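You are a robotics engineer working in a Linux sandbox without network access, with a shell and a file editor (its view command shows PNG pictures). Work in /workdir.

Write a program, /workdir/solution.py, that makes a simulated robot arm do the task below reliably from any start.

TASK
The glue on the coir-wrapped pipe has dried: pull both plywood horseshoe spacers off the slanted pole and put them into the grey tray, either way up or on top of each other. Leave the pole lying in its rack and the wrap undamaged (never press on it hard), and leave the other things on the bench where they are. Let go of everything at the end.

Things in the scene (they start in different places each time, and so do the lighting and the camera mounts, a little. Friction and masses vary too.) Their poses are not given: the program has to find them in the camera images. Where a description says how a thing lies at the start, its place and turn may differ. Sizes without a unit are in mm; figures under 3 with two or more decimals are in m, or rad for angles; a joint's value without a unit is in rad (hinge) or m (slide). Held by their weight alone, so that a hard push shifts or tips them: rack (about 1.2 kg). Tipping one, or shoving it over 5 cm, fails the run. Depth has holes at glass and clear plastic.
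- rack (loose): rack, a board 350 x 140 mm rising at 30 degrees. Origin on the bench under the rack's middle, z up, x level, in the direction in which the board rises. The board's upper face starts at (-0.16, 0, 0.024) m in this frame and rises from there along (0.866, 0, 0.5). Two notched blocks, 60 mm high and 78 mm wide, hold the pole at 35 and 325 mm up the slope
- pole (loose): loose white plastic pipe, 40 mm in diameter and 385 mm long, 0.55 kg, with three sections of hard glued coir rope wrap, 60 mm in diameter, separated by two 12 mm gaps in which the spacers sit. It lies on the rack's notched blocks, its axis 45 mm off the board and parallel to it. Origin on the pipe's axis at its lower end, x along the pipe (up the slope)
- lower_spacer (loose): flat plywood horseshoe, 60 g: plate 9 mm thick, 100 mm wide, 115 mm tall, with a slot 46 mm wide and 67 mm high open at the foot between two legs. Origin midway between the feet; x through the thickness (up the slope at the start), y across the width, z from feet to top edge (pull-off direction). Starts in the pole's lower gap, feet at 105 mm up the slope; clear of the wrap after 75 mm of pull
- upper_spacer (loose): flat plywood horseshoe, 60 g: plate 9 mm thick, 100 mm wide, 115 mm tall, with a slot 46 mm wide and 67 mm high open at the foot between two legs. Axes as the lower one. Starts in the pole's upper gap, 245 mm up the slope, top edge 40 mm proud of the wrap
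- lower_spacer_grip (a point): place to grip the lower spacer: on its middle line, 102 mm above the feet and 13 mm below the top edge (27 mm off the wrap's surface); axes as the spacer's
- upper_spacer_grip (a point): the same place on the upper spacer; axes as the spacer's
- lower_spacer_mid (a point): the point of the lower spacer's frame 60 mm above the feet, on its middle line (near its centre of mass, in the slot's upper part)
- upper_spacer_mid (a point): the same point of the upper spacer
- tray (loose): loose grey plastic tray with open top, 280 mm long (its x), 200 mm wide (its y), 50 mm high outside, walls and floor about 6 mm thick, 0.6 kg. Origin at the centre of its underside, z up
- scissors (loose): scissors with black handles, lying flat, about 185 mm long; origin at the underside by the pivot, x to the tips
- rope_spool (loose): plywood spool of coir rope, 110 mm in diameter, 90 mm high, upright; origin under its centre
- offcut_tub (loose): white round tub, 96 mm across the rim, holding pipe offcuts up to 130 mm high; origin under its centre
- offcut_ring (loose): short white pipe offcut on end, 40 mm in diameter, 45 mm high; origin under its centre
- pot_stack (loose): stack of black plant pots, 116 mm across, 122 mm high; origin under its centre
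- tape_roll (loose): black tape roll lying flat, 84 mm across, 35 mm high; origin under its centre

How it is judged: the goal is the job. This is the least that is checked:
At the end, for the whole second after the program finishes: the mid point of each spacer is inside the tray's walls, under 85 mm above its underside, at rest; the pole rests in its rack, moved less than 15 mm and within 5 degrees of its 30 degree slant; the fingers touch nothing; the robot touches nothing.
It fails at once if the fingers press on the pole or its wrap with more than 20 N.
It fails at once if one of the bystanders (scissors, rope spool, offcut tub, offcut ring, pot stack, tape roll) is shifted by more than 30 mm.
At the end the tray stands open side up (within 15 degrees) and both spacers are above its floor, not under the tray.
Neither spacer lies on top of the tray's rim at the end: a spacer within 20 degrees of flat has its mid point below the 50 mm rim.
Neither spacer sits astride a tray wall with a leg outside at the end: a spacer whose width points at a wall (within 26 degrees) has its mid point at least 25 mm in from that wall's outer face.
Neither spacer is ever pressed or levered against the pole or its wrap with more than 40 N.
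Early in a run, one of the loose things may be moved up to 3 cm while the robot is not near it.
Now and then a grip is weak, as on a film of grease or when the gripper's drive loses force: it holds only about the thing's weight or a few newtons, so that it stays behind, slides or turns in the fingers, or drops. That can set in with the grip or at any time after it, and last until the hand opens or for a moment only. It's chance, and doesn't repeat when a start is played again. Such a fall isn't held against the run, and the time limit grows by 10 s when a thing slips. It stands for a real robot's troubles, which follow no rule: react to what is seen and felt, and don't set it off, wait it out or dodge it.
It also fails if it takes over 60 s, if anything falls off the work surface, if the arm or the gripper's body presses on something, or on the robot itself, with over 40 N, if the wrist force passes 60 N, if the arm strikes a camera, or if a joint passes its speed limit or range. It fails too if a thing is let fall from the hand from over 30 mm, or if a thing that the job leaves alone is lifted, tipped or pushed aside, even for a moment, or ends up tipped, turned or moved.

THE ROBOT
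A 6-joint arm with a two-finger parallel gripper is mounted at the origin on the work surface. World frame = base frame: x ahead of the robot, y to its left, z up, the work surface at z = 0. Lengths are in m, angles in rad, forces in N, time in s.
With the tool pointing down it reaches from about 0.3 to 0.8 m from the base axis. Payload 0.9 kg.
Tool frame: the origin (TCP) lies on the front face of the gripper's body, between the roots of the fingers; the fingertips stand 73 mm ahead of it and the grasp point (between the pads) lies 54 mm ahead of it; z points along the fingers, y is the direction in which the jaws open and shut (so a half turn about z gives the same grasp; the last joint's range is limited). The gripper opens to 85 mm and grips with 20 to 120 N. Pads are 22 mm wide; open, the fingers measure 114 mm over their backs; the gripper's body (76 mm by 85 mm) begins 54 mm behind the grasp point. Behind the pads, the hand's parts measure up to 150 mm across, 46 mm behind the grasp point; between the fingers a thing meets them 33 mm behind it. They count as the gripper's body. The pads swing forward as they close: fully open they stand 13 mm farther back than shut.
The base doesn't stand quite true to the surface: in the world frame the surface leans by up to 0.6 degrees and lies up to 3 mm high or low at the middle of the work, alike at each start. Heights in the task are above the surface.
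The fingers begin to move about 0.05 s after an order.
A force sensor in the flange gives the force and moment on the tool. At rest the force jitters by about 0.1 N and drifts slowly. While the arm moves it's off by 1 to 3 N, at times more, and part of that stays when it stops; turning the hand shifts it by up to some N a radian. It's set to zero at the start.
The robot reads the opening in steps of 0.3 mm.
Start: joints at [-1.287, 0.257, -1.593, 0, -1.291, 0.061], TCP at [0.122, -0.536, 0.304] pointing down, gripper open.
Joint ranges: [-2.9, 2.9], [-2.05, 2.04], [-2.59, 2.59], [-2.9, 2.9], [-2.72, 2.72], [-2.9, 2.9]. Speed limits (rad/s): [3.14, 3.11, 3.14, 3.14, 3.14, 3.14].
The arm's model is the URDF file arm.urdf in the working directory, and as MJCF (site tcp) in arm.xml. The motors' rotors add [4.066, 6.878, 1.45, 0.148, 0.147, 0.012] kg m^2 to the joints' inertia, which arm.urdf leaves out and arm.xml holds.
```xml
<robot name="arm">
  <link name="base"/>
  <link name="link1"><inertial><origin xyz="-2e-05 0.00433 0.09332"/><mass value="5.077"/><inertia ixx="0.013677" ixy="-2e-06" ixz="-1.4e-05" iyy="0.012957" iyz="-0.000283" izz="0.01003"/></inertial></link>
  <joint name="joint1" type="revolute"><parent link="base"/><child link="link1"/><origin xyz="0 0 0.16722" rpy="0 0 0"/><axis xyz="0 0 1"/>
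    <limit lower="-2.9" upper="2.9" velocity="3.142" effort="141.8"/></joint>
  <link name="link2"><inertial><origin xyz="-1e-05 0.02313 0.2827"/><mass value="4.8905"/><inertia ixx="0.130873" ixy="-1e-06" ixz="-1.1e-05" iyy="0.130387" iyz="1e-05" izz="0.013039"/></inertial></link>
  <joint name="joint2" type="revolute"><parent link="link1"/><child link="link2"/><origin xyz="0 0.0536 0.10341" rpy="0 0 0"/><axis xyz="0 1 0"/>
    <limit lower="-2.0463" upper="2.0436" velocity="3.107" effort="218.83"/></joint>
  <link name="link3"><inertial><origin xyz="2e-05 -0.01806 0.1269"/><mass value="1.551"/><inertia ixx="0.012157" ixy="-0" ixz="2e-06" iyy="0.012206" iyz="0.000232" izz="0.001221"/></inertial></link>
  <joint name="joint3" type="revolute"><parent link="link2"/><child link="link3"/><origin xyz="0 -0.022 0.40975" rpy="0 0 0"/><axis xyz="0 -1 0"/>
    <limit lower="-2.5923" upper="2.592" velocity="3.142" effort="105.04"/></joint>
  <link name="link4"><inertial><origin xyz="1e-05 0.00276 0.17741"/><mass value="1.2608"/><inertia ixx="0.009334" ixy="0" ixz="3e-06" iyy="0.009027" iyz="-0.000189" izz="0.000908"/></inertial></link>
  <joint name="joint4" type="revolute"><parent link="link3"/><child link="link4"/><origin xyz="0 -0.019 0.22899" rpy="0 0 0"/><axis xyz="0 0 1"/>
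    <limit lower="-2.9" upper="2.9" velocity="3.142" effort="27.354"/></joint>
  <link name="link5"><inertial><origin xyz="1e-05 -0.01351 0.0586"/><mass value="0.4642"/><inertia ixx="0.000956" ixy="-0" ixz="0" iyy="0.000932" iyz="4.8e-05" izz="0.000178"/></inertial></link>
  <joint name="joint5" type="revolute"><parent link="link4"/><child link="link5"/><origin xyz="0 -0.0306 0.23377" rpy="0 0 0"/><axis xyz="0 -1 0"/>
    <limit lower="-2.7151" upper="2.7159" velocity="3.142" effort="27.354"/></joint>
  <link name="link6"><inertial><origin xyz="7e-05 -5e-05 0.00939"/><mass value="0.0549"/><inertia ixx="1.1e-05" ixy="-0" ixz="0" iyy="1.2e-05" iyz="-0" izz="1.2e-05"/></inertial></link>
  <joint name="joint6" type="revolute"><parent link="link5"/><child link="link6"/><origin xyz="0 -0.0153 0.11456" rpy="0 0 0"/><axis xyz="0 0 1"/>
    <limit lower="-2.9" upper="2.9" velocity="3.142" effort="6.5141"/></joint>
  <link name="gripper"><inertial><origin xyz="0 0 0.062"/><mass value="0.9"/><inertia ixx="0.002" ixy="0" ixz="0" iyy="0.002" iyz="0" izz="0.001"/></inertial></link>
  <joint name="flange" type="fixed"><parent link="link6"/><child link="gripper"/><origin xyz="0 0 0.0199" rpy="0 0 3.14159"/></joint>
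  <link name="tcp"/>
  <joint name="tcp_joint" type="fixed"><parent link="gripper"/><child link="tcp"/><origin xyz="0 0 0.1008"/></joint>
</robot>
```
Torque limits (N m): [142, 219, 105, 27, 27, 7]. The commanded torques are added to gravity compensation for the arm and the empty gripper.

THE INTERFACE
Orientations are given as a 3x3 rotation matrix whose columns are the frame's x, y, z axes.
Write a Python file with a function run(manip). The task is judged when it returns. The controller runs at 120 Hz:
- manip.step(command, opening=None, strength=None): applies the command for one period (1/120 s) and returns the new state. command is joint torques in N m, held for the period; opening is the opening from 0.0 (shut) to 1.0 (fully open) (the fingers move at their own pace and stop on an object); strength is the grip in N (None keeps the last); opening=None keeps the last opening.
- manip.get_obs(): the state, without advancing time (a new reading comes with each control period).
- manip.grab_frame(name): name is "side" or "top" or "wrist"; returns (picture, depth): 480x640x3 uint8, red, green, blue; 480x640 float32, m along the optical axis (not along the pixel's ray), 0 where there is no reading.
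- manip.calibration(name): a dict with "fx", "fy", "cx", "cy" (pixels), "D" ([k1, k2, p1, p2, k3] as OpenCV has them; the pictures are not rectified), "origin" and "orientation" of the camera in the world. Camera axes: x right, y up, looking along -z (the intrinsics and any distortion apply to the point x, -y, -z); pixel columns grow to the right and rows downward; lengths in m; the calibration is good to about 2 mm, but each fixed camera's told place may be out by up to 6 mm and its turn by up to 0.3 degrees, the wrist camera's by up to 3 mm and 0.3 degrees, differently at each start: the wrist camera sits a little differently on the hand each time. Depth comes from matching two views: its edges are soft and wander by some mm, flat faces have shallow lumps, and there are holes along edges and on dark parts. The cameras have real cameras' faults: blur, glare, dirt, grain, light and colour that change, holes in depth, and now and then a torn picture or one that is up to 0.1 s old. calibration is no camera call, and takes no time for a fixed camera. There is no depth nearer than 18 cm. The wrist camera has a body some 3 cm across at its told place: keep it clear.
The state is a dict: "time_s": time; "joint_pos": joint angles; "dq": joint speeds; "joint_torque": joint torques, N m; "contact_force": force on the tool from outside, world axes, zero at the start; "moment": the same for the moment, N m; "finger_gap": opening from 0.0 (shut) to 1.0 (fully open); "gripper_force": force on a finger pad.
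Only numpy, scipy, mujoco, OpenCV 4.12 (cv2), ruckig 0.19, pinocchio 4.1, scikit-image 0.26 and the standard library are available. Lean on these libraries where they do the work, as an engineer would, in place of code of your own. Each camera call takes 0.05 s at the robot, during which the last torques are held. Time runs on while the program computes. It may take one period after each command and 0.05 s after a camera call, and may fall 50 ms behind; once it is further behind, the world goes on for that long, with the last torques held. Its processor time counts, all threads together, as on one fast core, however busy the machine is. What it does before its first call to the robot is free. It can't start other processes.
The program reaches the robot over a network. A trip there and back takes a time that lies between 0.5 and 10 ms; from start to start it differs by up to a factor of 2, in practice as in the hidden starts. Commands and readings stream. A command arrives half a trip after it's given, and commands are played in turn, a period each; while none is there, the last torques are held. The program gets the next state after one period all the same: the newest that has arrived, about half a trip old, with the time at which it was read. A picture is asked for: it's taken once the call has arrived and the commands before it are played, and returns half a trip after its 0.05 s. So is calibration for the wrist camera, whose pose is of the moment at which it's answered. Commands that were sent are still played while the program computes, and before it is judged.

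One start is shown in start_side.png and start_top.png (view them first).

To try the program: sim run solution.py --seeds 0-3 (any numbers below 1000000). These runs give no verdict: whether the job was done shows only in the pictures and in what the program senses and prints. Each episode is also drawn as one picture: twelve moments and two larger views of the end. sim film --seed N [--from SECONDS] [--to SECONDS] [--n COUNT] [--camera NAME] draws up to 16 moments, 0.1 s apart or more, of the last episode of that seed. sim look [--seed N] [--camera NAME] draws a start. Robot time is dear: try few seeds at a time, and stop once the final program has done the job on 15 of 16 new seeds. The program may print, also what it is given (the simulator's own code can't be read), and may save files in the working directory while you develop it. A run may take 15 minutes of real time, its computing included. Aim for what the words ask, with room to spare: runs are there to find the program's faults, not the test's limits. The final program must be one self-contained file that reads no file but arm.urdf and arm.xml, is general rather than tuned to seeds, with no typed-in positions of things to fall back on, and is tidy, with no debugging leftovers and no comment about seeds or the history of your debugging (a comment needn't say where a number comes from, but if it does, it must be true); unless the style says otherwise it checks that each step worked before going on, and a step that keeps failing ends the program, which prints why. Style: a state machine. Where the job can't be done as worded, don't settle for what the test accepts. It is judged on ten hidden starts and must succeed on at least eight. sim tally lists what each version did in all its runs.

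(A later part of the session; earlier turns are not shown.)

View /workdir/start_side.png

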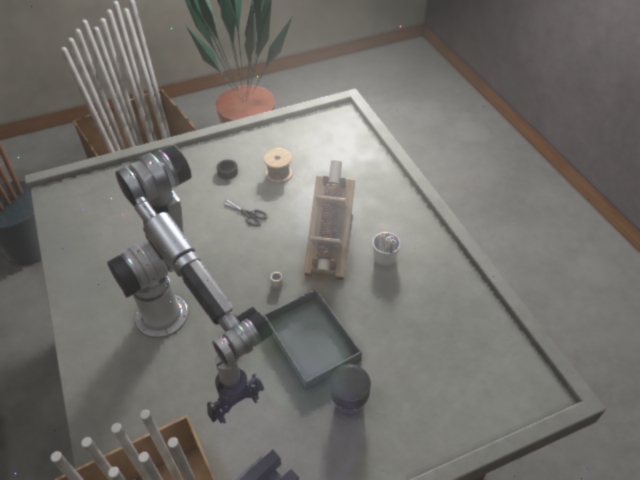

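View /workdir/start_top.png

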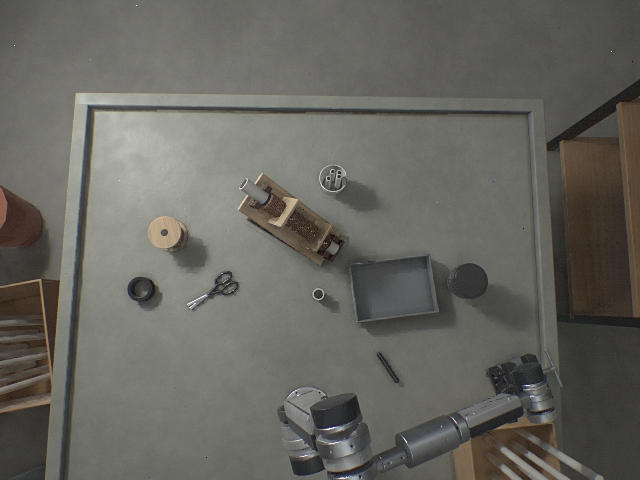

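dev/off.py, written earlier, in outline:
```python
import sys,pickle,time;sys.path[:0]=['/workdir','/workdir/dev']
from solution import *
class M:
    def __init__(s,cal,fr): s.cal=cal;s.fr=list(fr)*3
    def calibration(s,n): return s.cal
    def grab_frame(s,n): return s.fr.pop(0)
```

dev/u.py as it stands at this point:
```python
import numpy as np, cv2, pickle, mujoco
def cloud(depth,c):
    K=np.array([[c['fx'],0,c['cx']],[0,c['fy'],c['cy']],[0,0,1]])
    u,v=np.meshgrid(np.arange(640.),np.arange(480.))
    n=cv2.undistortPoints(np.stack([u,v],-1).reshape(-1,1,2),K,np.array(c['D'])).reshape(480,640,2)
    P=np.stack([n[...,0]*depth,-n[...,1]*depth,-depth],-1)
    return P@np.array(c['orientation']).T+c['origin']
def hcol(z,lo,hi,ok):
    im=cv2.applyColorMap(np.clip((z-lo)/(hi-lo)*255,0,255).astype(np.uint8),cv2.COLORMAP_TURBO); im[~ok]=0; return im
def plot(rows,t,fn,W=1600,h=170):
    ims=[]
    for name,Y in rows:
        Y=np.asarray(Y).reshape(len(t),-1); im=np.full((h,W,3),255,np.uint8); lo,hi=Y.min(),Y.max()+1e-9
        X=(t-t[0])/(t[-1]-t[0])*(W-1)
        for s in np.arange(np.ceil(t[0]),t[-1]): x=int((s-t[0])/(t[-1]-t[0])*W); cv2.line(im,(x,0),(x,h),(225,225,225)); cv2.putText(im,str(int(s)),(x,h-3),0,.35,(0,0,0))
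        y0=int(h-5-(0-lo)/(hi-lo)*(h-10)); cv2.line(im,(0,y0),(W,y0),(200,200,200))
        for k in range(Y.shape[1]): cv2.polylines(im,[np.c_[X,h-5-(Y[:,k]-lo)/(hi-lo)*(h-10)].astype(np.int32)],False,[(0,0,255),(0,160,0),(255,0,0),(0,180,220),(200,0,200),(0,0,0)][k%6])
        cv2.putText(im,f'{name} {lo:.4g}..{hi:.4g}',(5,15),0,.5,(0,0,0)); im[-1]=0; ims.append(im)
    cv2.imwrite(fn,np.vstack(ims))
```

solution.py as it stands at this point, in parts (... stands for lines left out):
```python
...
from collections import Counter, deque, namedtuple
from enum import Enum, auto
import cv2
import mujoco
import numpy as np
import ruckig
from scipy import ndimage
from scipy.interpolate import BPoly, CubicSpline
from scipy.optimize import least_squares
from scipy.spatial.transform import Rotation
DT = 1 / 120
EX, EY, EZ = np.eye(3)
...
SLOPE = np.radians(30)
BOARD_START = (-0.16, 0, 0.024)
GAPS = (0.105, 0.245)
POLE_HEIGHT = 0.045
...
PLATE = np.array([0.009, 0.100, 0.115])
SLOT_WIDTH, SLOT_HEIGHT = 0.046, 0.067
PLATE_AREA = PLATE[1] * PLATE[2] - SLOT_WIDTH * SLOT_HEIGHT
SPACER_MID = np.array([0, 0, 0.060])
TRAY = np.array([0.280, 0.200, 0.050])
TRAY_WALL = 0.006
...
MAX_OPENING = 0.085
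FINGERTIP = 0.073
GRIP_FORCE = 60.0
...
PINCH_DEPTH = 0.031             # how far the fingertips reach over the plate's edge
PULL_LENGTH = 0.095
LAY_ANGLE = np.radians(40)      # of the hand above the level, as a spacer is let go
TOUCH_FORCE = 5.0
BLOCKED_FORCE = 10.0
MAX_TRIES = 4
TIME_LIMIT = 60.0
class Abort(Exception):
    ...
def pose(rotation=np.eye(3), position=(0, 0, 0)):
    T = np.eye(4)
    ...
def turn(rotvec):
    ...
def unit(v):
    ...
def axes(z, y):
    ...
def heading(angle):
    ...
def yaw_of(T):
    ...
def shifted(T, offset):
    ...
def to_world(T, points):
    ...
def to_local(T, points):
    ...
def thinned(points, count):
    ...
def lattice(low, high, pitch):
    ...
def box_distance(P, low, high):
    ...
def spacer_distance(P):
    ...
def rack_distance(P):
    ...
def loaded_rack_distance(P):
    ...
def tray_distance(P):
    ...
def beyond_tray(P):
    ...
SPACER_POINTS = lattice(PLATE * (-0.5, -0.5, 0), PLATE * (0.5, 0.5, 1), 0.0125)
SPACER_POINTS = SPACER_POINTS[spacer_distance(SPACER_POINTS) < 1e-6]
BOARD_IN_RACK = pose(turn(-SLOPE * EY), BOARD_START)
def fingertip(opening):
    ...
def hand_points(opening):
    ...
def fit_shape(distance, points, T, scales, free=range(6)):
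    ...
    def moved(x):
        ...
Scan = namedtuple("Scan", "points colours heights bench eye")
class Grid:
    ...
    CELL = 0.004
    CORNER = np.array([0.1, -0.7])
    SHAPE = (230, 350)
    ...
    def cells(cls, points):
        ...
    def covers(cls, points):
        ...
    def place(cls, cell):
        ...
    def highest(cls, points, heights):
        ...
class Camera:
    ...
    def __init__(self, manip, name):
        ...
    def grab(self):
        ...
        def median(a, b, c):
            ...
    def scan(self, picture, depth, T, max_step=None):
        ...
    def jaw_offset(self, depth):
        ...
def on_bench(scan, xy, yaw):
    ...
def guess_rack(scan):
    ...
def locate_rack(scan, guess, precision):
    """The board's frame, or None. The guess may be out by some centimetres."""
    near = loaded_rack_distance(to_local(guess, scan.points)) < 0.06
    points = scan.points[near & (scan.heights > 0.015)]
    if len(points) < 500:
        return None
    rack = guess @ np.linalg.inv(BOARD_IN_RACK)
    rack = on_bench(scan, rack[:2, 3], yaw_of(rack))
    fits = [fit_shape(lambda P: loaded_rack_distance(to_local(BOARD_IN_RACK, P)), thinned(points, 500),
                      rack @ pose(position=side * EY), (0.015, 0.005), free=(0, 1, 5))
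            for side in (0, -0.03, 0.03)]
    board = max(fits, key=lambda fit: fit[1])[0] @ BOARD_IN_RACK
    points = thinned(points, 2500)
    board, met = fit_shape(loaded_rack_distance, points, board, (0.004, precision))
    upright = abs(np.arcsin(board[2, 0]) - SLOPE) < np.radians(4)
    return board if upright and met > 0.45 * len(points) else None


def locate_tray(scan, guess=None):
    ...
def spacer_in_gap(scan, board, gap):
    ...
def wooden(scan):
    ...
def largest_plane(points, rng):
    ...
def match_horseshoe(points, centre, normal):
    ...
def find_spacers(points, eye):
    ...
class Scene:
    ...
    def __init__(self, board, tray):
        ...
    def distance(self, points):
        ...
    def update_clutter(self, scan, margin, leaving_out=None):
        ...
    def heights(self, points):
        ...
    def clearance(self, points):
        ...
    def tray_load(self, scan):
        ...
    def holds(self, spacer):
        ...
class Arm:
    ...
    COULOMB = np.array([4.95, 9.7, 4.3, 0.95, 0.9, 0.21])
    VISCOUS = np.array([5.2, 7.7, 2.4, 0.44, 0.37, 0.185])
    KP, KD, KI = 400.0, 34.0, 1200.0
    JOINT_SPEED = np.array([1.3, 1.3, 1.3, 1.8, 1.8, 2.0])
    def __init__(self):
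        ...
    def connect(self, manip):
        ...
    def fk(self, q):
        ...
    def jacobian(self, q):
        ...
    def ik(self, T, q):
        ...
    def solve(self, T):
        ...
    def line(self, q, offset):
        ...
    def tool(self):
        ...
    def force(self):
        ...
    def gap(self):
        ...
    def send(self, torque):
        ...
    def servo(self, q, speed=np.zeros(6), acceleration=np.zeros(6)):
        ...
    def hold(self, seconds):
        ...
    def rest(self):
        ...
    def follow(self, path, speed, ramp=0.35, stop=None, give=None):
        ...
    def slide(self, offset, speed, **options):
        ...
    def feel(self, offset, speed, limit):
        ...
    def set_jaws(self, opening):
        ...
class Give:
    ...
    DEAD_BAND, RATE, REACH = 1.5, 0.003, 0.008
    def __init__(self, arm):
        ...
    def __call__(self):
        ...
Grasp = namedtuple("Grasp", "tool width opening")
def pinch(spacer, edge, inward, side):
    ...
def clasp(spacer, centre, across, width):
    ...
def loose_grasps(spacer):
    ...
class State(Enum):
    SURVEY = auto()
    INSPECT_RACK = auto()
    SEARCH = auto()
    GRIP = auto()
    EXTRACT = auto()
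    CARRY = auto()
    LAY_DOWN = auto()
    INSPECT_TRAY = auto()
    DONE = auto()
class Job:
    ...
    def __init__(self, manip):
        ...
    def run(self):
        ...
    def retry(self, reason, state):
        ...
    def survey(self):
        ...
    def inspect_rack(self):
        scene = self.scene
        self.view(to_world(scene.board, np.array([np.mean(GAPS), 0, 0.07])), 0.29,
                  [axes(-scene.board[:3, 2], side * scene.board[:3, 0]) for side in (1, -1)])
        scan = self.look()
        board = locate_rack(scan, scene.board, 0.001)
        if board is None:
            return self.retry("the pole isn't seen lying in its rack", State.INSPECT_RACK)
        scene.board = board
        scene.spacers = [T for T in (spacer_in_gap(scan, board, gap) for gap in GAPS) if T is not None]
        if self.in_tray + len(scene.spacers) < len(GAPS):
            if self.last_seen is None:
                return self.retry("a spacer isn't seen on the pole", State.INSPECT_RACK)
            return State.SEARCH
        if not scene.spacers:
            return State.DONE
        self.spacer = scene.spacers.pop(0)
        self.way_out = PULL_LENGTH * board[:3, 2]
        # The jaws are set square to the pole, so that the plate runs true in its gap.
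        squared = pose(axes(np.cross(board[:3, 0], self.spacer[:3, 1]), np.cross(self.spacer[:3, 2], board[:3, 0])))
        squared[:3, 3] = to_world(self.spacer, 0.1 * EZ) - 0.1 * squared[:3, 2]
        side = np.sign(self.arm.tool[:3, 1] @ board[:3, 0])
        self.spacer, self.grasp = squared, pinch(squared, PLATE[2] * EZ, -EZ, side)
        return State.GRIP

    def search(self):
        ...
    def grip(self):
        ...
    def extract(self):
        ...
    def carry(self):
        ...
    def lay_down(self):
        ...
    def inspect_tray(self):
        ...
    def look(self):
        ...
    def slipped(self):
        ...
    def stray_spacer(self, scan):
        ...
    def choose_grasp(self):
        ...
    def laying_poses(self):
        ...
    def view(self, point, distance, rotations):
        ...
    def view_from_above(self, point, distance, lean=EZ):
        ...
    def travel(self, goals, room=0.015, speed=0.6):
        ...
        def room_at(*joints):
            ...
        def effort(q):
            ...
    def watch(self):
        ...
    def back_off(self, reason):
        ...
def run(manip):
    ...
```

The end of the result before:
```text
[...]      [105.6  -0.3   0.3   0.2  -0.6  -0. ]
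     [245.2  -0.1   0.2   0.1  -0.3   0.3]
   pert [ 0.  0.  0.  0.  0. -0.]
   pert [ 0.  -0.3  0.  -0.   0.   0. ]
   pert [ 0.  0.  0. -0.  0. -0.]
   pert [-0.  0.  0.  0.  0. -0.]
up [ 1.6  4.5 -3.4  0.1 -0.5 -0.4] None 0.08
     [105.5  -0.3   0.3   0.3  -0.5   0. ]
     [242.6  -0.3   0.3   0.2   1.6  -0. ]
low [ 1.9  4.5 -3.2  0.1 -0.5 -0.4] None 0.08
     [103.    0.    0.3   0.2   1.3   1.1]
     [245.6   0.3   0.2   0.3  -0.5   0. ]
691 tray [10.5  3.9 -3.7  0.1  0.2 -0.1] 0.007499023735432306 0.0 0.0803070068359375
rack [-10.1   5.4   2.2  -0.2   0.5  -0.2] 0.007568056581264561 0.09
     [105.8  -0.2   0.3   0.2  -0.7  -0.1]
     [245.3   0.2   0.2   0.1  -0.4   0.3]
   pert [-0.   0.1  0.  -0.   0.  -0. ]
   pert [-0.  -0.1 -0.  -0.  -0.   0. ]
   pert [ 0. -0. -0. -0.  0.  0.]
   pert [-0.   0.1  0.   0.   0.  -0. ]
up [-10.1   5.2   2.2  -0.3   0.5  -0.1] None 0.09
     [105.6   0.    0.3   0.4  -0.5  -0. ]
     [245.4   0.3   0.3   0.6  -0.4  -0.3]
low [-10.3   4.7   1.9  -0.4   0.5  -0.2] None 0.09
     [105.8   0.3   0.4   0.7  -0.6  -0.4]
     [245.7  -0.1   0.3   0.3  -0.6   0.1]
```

```bash
cd /workdir; cat > dev/o2.py <<'E'
from off import *
from u import hcol
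rows=[]
for k in [561,589,691]:
    d=pickle.load(open(f'data/mv_{k}.pk','rb'));c=Camera(M(d['cal_top'],d['top']),'top')
    s0=c.scan(*c.grab(),c.told_pose);b=locate_rack(s0,guess_rack(s0),.004);tr=locate_tray(s0)
    ims=[]
    for n in ['top','tray','rack']:
      if n=='top': s=s0
      else: c=Camera(M(d[n]['c'],d[n]['f']),'w');s=c.scan(*c.grab(),c.told_pose,.02)
      H=Grid.highest(s.points,s.heights);im=cv2.resize(hcol(H,-.01,.15,H>-1),None,fx=3,fy=3,interpolation=0)
      for T,P in [(tr,np.array([[.137,.097,.05],[-.137,.097,.05],[-.137,-.097,.05],[.137,-.097,.05]])),(b,np.array([[0,.07,0],[.35,.07,0],[.35,-.07,0],[0,-.07,0]]))]:
        cv2.polylines(im,[((to_world(T,P)[:,:2]-Grid.CORNER)/Grid.CELL*3)[:,::-1].astype(np.int32)],True,(255,255,255))
      ims.append(im[50:620,80:900])
    rows.append(np.hstack(ims))
cv2.imwrite('m.png',cv2.resize(np.vstack(rows),None,fx=.8,fy=.8,interpolation=cv2.INTER_AREA))
E
PYTHONPATH=dev python dev/o2.py
```

View /workdir/m.png

```text
Traceback (most recent call last):
  File "/workdir/dev/o2.py", line 1, in <module>
    from off import *
  File "/workdir/dev/off.py", line 2, in <module>
    from solution import *
  File "/workdir/solution.py", line 11, in <module>
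    import cv2
ModuleNotFoundError: No module named 'cv2'
```

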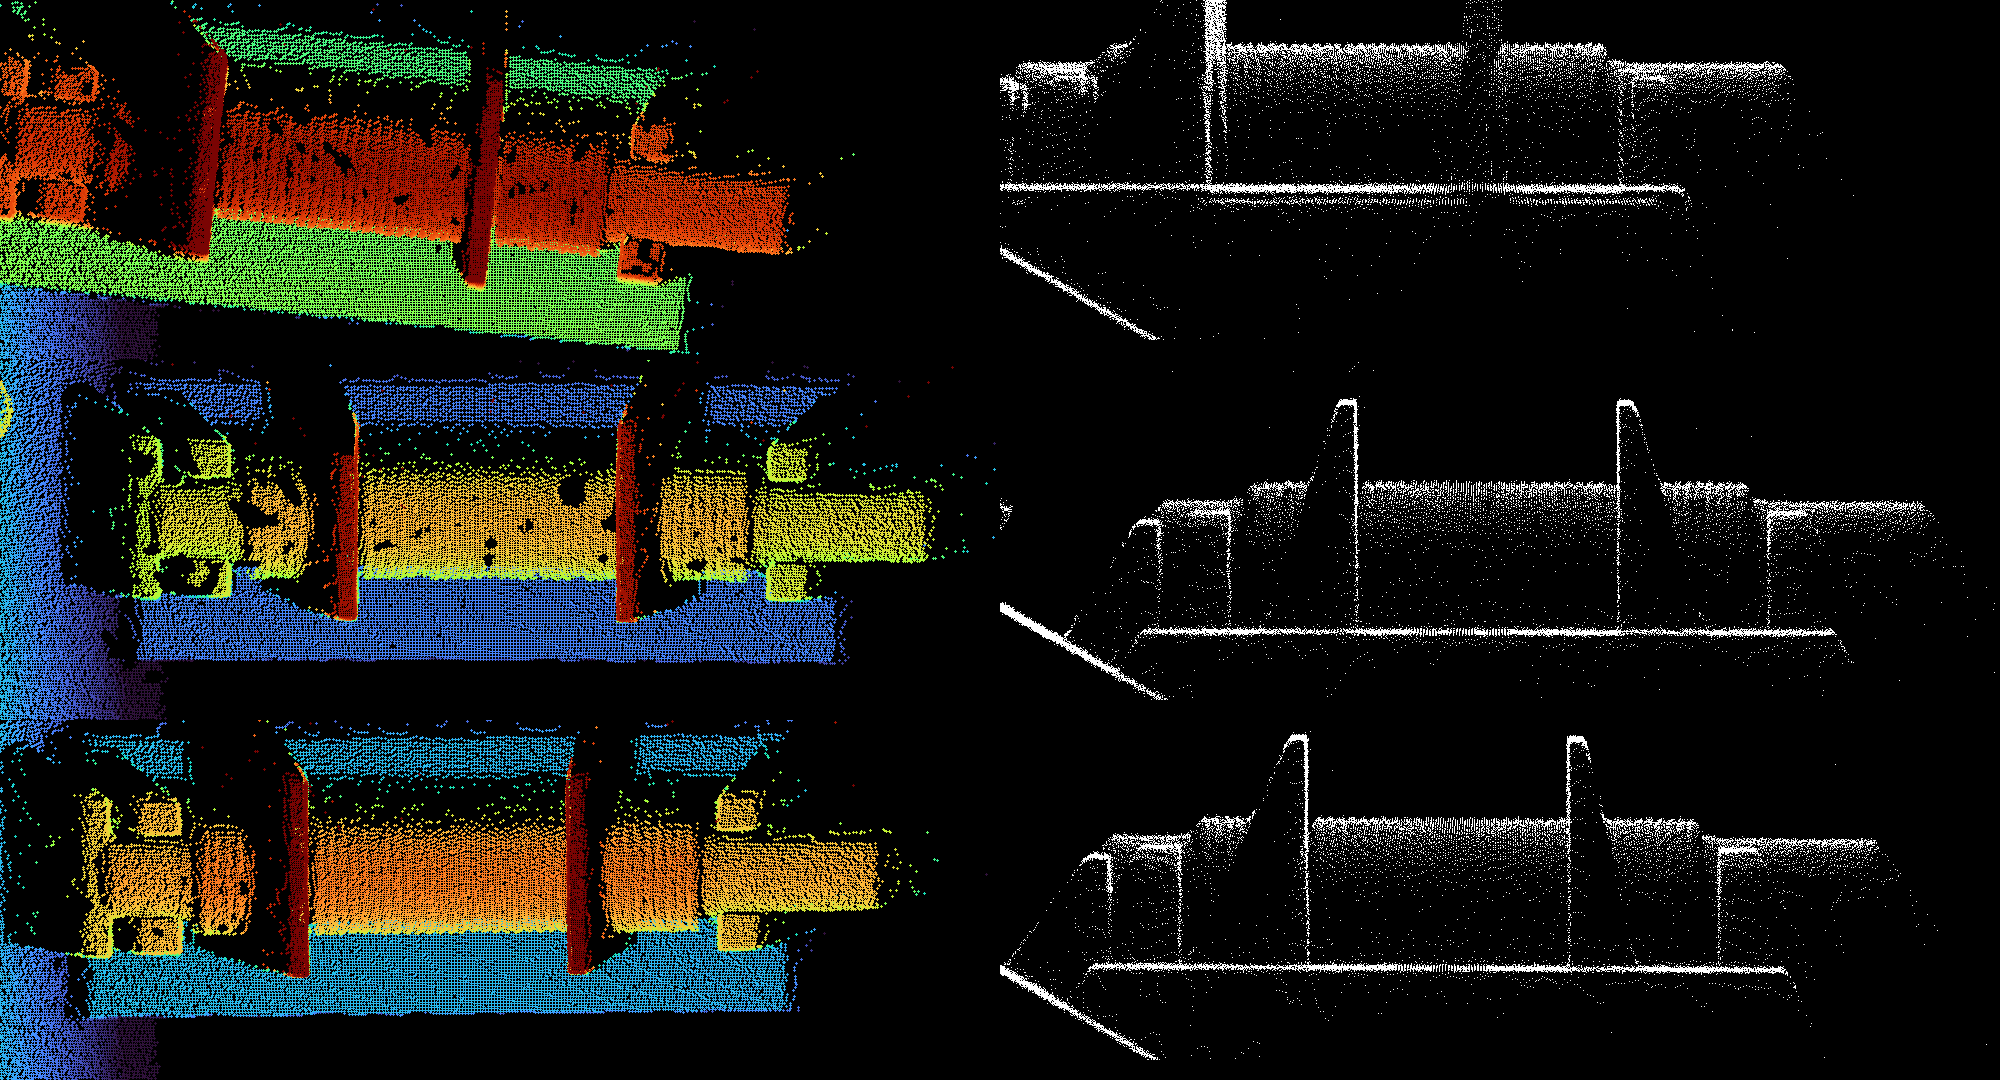

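```bash
cd /workdir; python dev/o2.py
```

View /workdir/m.png

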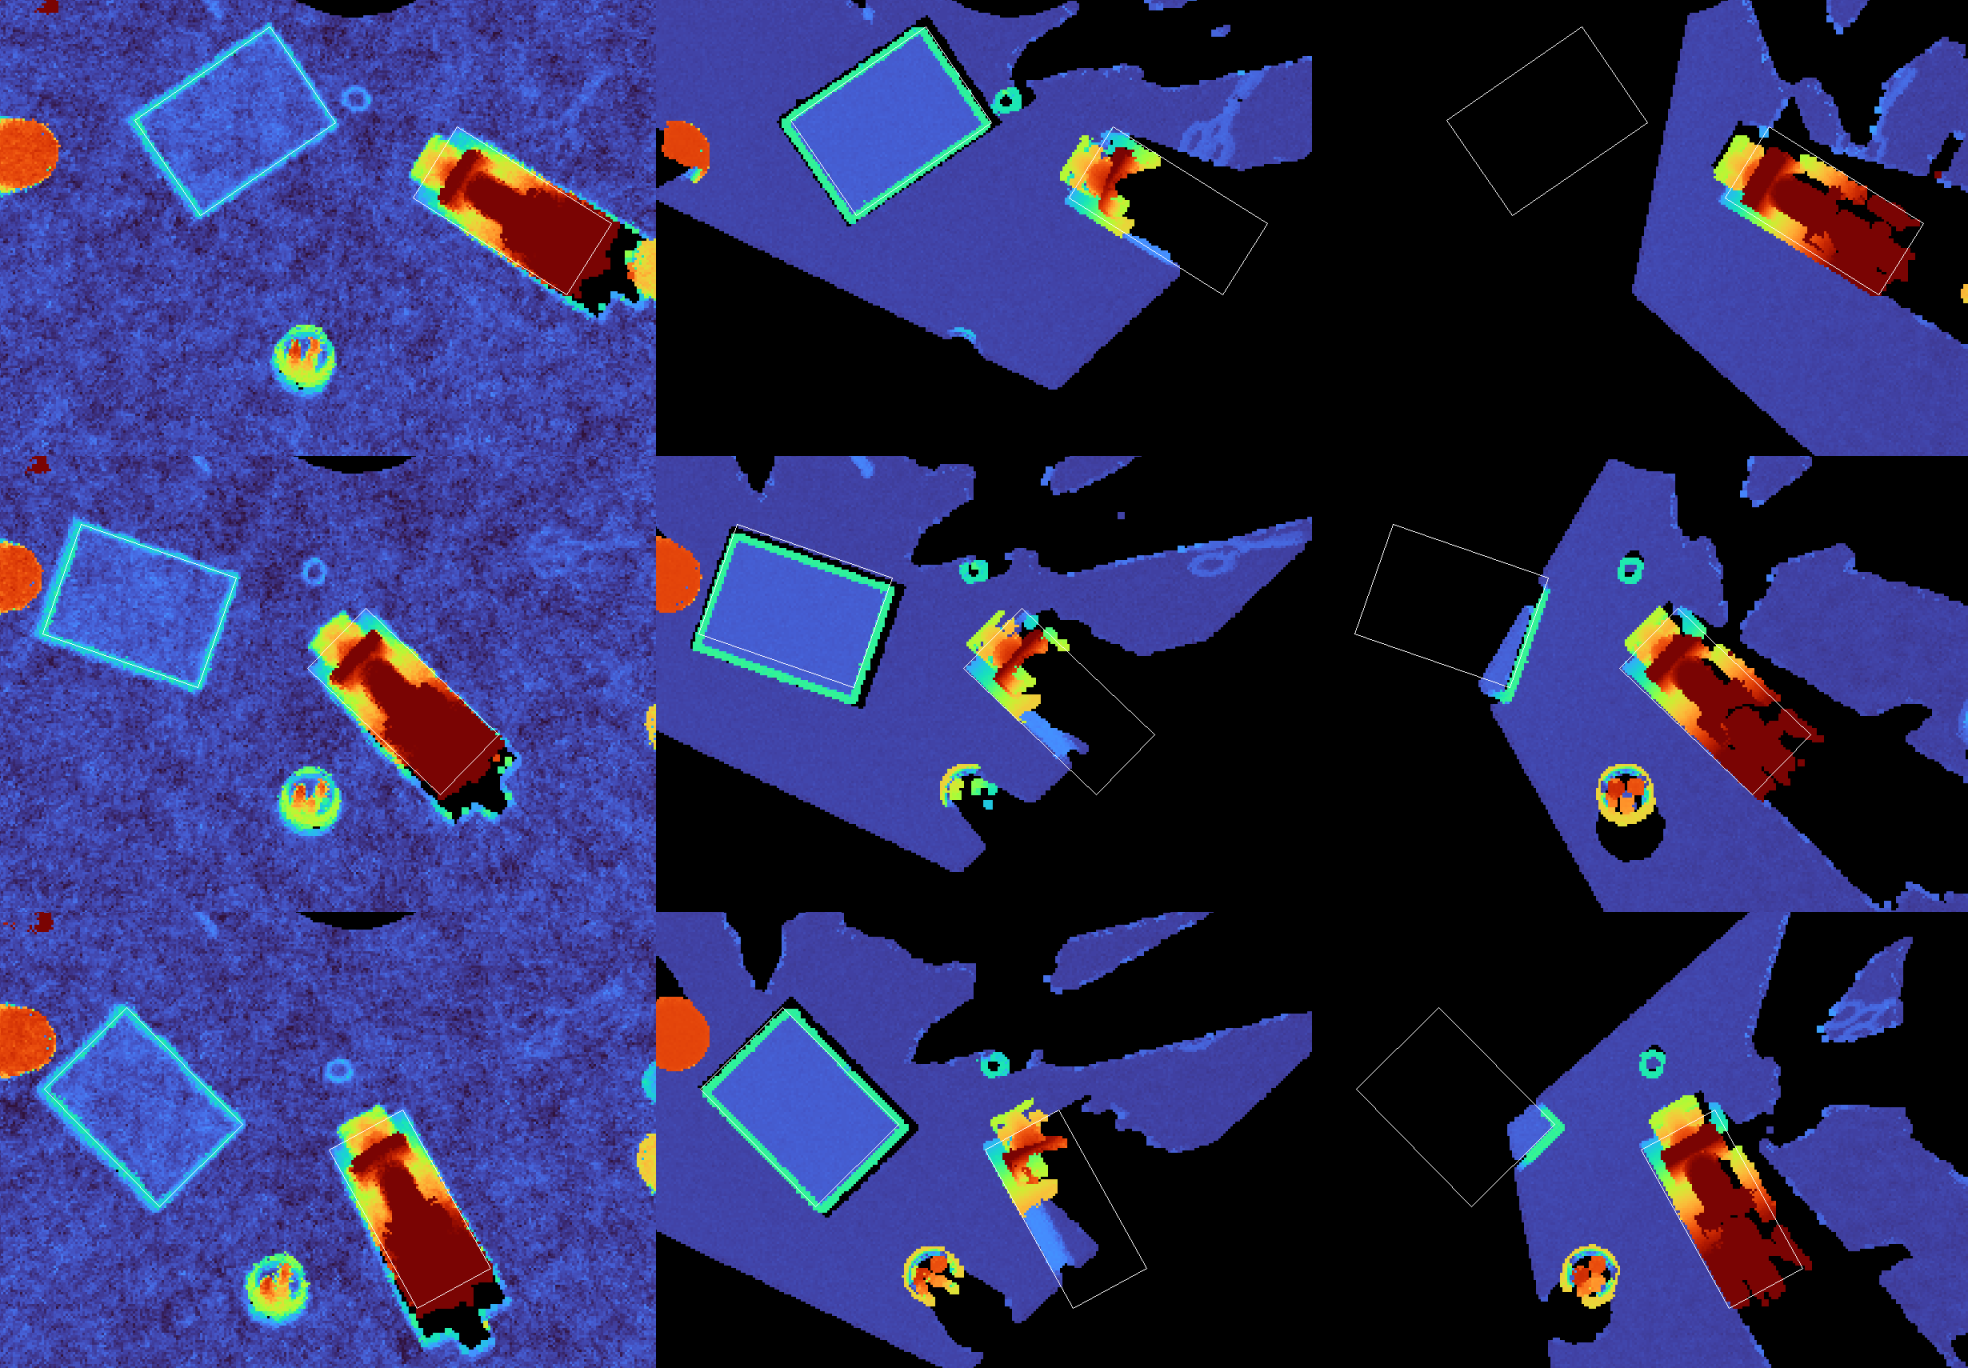

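```bash
cd /workdir; python - <<'E'
import re
s=open('solution.py').read()
s=s.replace('''                      rack @ pose(position=side * EY), (0.015, 0.005), free=(0, 1, 5))
            for side in (0, -0.03, 0.03)]''','''                      rack @ pose(turn(yaw * EZ), side * EY), (0.015, 0.005), free=(0, 1, 5))
            for side, yaw in ((0, 0), (-0.03, 0), (0.03, 0), (-0.01, 0.17), (0.01, -0.17))]''')
s=s.replace('''        scene.board = board
        scene.spacers = [T''','''        moved, scene.board = (board[:3, 3] - scene.board[:3, 3]) @ board[:3, 0], board
        if abs(moved) > 0.02:
            return self.retry("the rack has moved, so the view of the spacers is poor", State.INSPECT_RACK)
        scene.spacers = [T''')
open('solution.py','w').write(s)
E
cat > dev/loc.py <<'E'
from off import *
from u import plot
class Sim:
    def __init__(s,delay,fs):
        s.m=mujoco.MjModel.from_xml_path('arm.xml');s.m.opt.gravity[:]=0;s.m.opt.timestep=DT/8;s.m.dof_frictionloss[:]=Arm.COULOMB*fs;s.m.dof_damping[:]=Arm.VISCOUS;s.m.opt.noslip_iterations=5
        s.d=mujoco.MjData(s.m);s.d.qpos[:]=[-1.287,.257,-1.593,0,-1.291,.061];s.h=deque([s.o()]*(delay+1),maxlen=delay+1)
    def o(s): return dict(time_s=s.d.time,joint_pos=s.d.qpos.copy(),dq=s.d.qvel+np.random.randn(6)*.002,contact_force=np.zeros(3),finger_gap=1)
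    def get_obs(s): return s.h[0]
    def step(s,t,*a):
        s.d.qfrc_applied[:]=t
        for _ in range(8): mujoco.mj_step(s.m,s.d);s.h.append(s.o())
        L.append(np.r_[s.d.time,(A.fk(A.target)[:3,3]-A.fk(s.d.qpos)[:3,3])*1000,A.target-s.d.qpos,t]);return s.h[0]
rows=[]
for delay,fs in [(1,1),(10,1),(18,.9)]:
    L=[];A=Arm();A.connect(Sim(delay,fs));q=np.array([.1,.05,-1.9,.4,-.8,.8])
    A.follow(np.linspace(A.target,q,25),.6);A.rest();z=A.tool[:3,2];A.slide(.05*z,.06);A.hold(.6);A.slide(-.09*z,.07);A.rest();A.hold(.5)
    L=np.array(L);t=np.linspace(0,L[-1,0],1000);f=lambda a:np.array([np.interp(t,L[:,0],c) for c in a.T]).T
    rows+=[('e mm',f(L[:,1:4])),('eq',f(L[:,4:10])),('tau',f(L[:,10:]))]
plot(rows,t,'m.png',h=130)
E
python dev/loc.py
```

View /workdir/m.png

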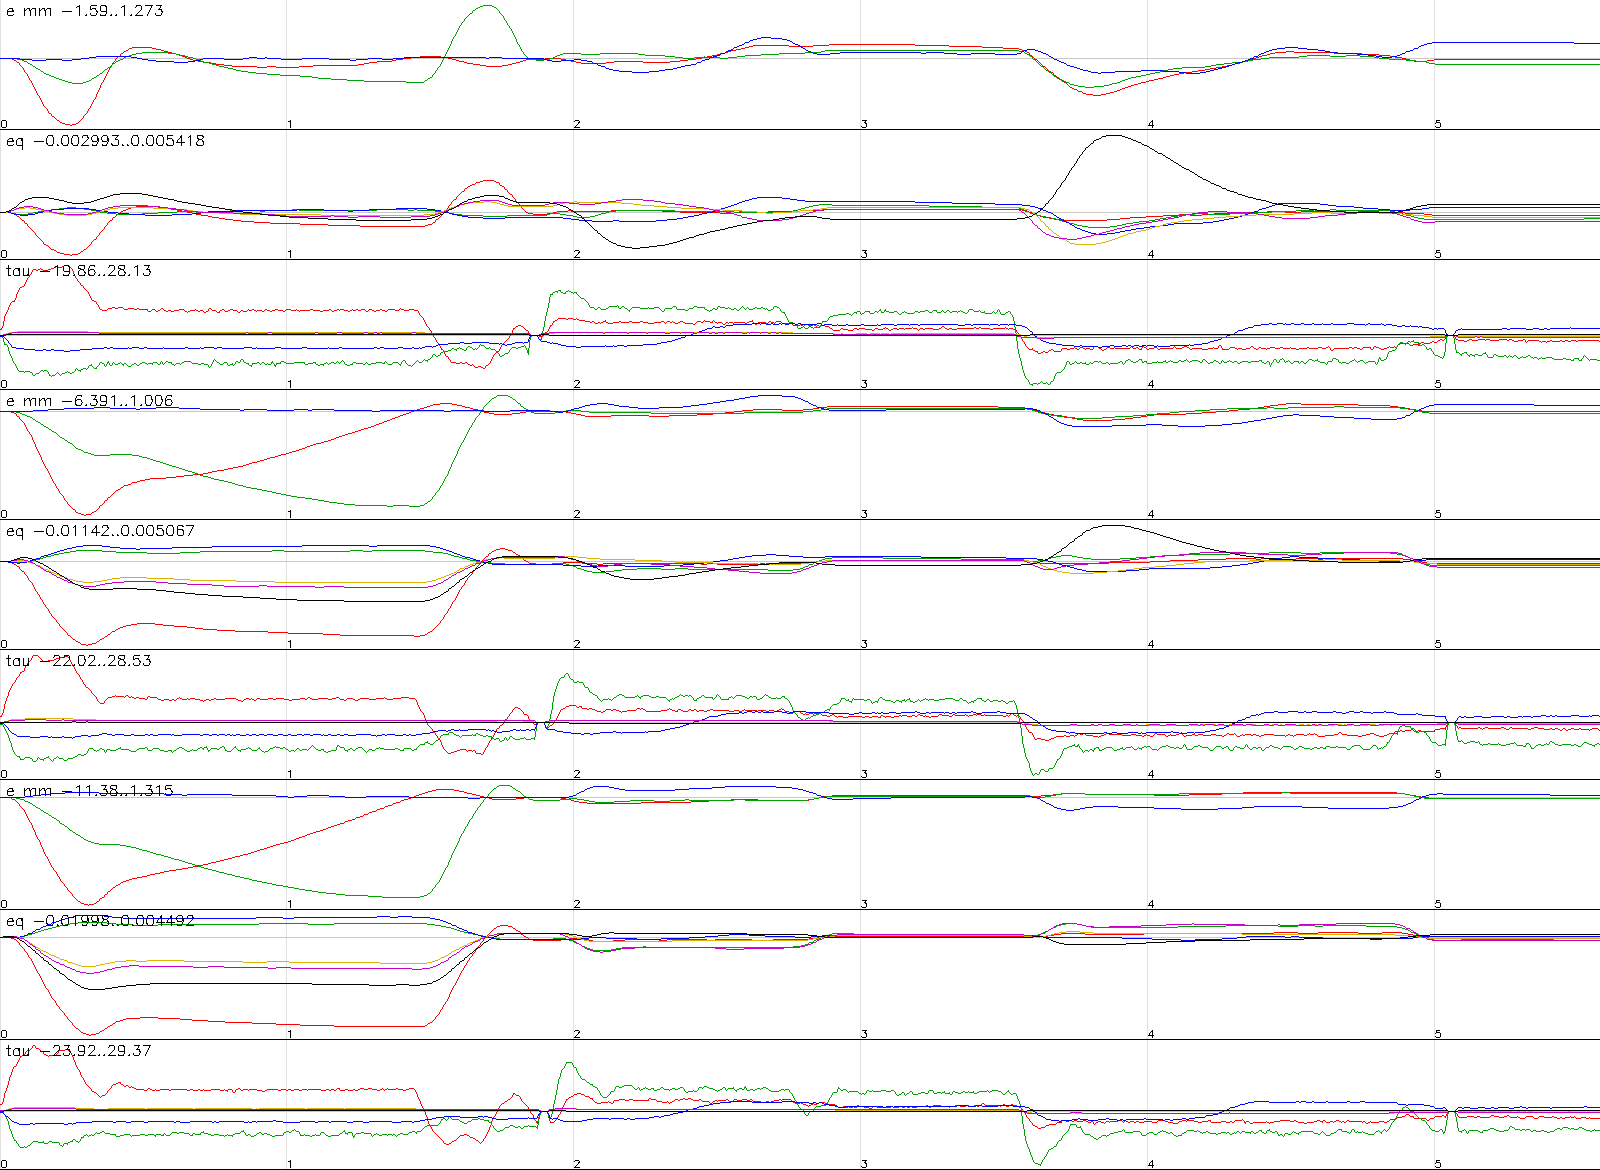

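```bash
cd /workdir; cat > dev/hook.py <<'E'

import pickle as _pk, time as _t
_L=[];_S=[];_E=[]
_send=Arm.send
def _s(self,t):
    _send(self,t);o=self.state
    _L.append(np.r_[o['time_s'],self.target,o['joint_pos'],o['contact_force'],self.gap,o['gripper_force'],t,o['moment']])
Arm.send=_s
_scan=Camera.scan
def _sc(self,p,d,T,max_step=None):
    _S.append(dict(n=self.name,p=p,d=d,T=T,lens=self.lens,t=_J[0].arm.state['time_s'],sc=None if _J[0].scene is None else dict(_J[0].scene.__dict__,spacers=list(_J[0].scene.spacers))));return _scan(self,p,d,T,max_step)
Camera.scan=_sc
_tl=Scene.tray_load
def _tl2(self,s):
    v=_tl(self,s);print('         load',round(float(v),2));return v
Scene.tray_load=_tl2
_J=[];_init=Job.__init__
def _i(self,m): _J.append(self);_init(self,m)
Job.__init__=_i
_run=run
def run(manip):
    try:_run(manip)
    finally:
        k=int(_S[0]['T'][0,3]*1e5)%1000
        print('id',k,'t',round(_L[-1][0],1),'jaw',np.round(np.array(_J[0].jaw_offsets)*1000,1))
        _pk.dump(dict(L=np.array(_L),S=_S),open(f'/workdir/data/r_{k}.pk','wb'))
E
cat > dev/go.sh <<'E'
cd /workdir; cat solution.py dev/hook.py $2 > dev/t.py; sim run dev/t.py --seeds $1
E
cat > dev/pl.py <<'E'
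from off import *
from u import plot
d=pickle.load(open(f'/workdir/data/r_{sys.argv[1]}.pk','rb'));L=d['L'];A=Arm()
if len(sys.argv)>2:L=L[(L[:,0]>float(sys.argv[2]))&(L[:,0]<float(sys.argv[3]))]
T=np.array([A.fk(l[7:13]) for l in L]);T0=np.array([A.fk(l[1:7]) for l in L])
plot([('pos',T[:,:3,3]),('err mm tool',np.einsum('nij,ni->nj',T[:,:3,:3],T0[:,:3,3]-T[:,:3,3]).clip(-.003,.003)*1000),('q',L[:,7:13]),('F tool',np.einsum('nij,ni->nj',T[:,:3,:3],ndimage.uniform_filter1d(L[:,13:16],5,axis=0))),('gap',L[:,16]),('gf',L[:,17]),('tau',L[:,18:24])],L[:,0],'/workdir/m.png',W=1900,h=180)
E
bash dev/go.sh 0
```

```text
seed 0: ran (23.24 s, 0.56 s of it while the program computed)
  peaks (forces smoothed over 0.04 s; joint_speed as a share of its limit): {'wrist_N': 18.21, 'joint_speed': 0.36}
  printed:
      0.0 s  SURVEY
      0.7 s  INSPECT_RACK
      3.0 s  GRIP
      5.8 s  EXTRACT
             the spacer is stuck
      7.0 s  INSPECT_RACK
      7.9 s  GRIP
     10.8 s  EXTRACT
             the spacer is stuck
     12.0 s  INSPECT_RACK
     12.9 s  GRIP
     15.8 s  EXTRACT
             the spacer is stuck
     16.9 s  INSPECT_RACK
     17.9 s  GRIP
     20.8 s  EXTRACT
    Stopped: the spacer is stuck (4 times).
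    id 647 t 21.9 jaw [8.6 7.2 7.  7.  7.  6.9]
seed 0 drawn, picture: /workdir/pics/film_10_0.png
1 run
```

```bash
cd /workdir; python dev/pl.py 647 3 8
```

View /workdir/m.png

View /workdir/pics/film_10_0.png

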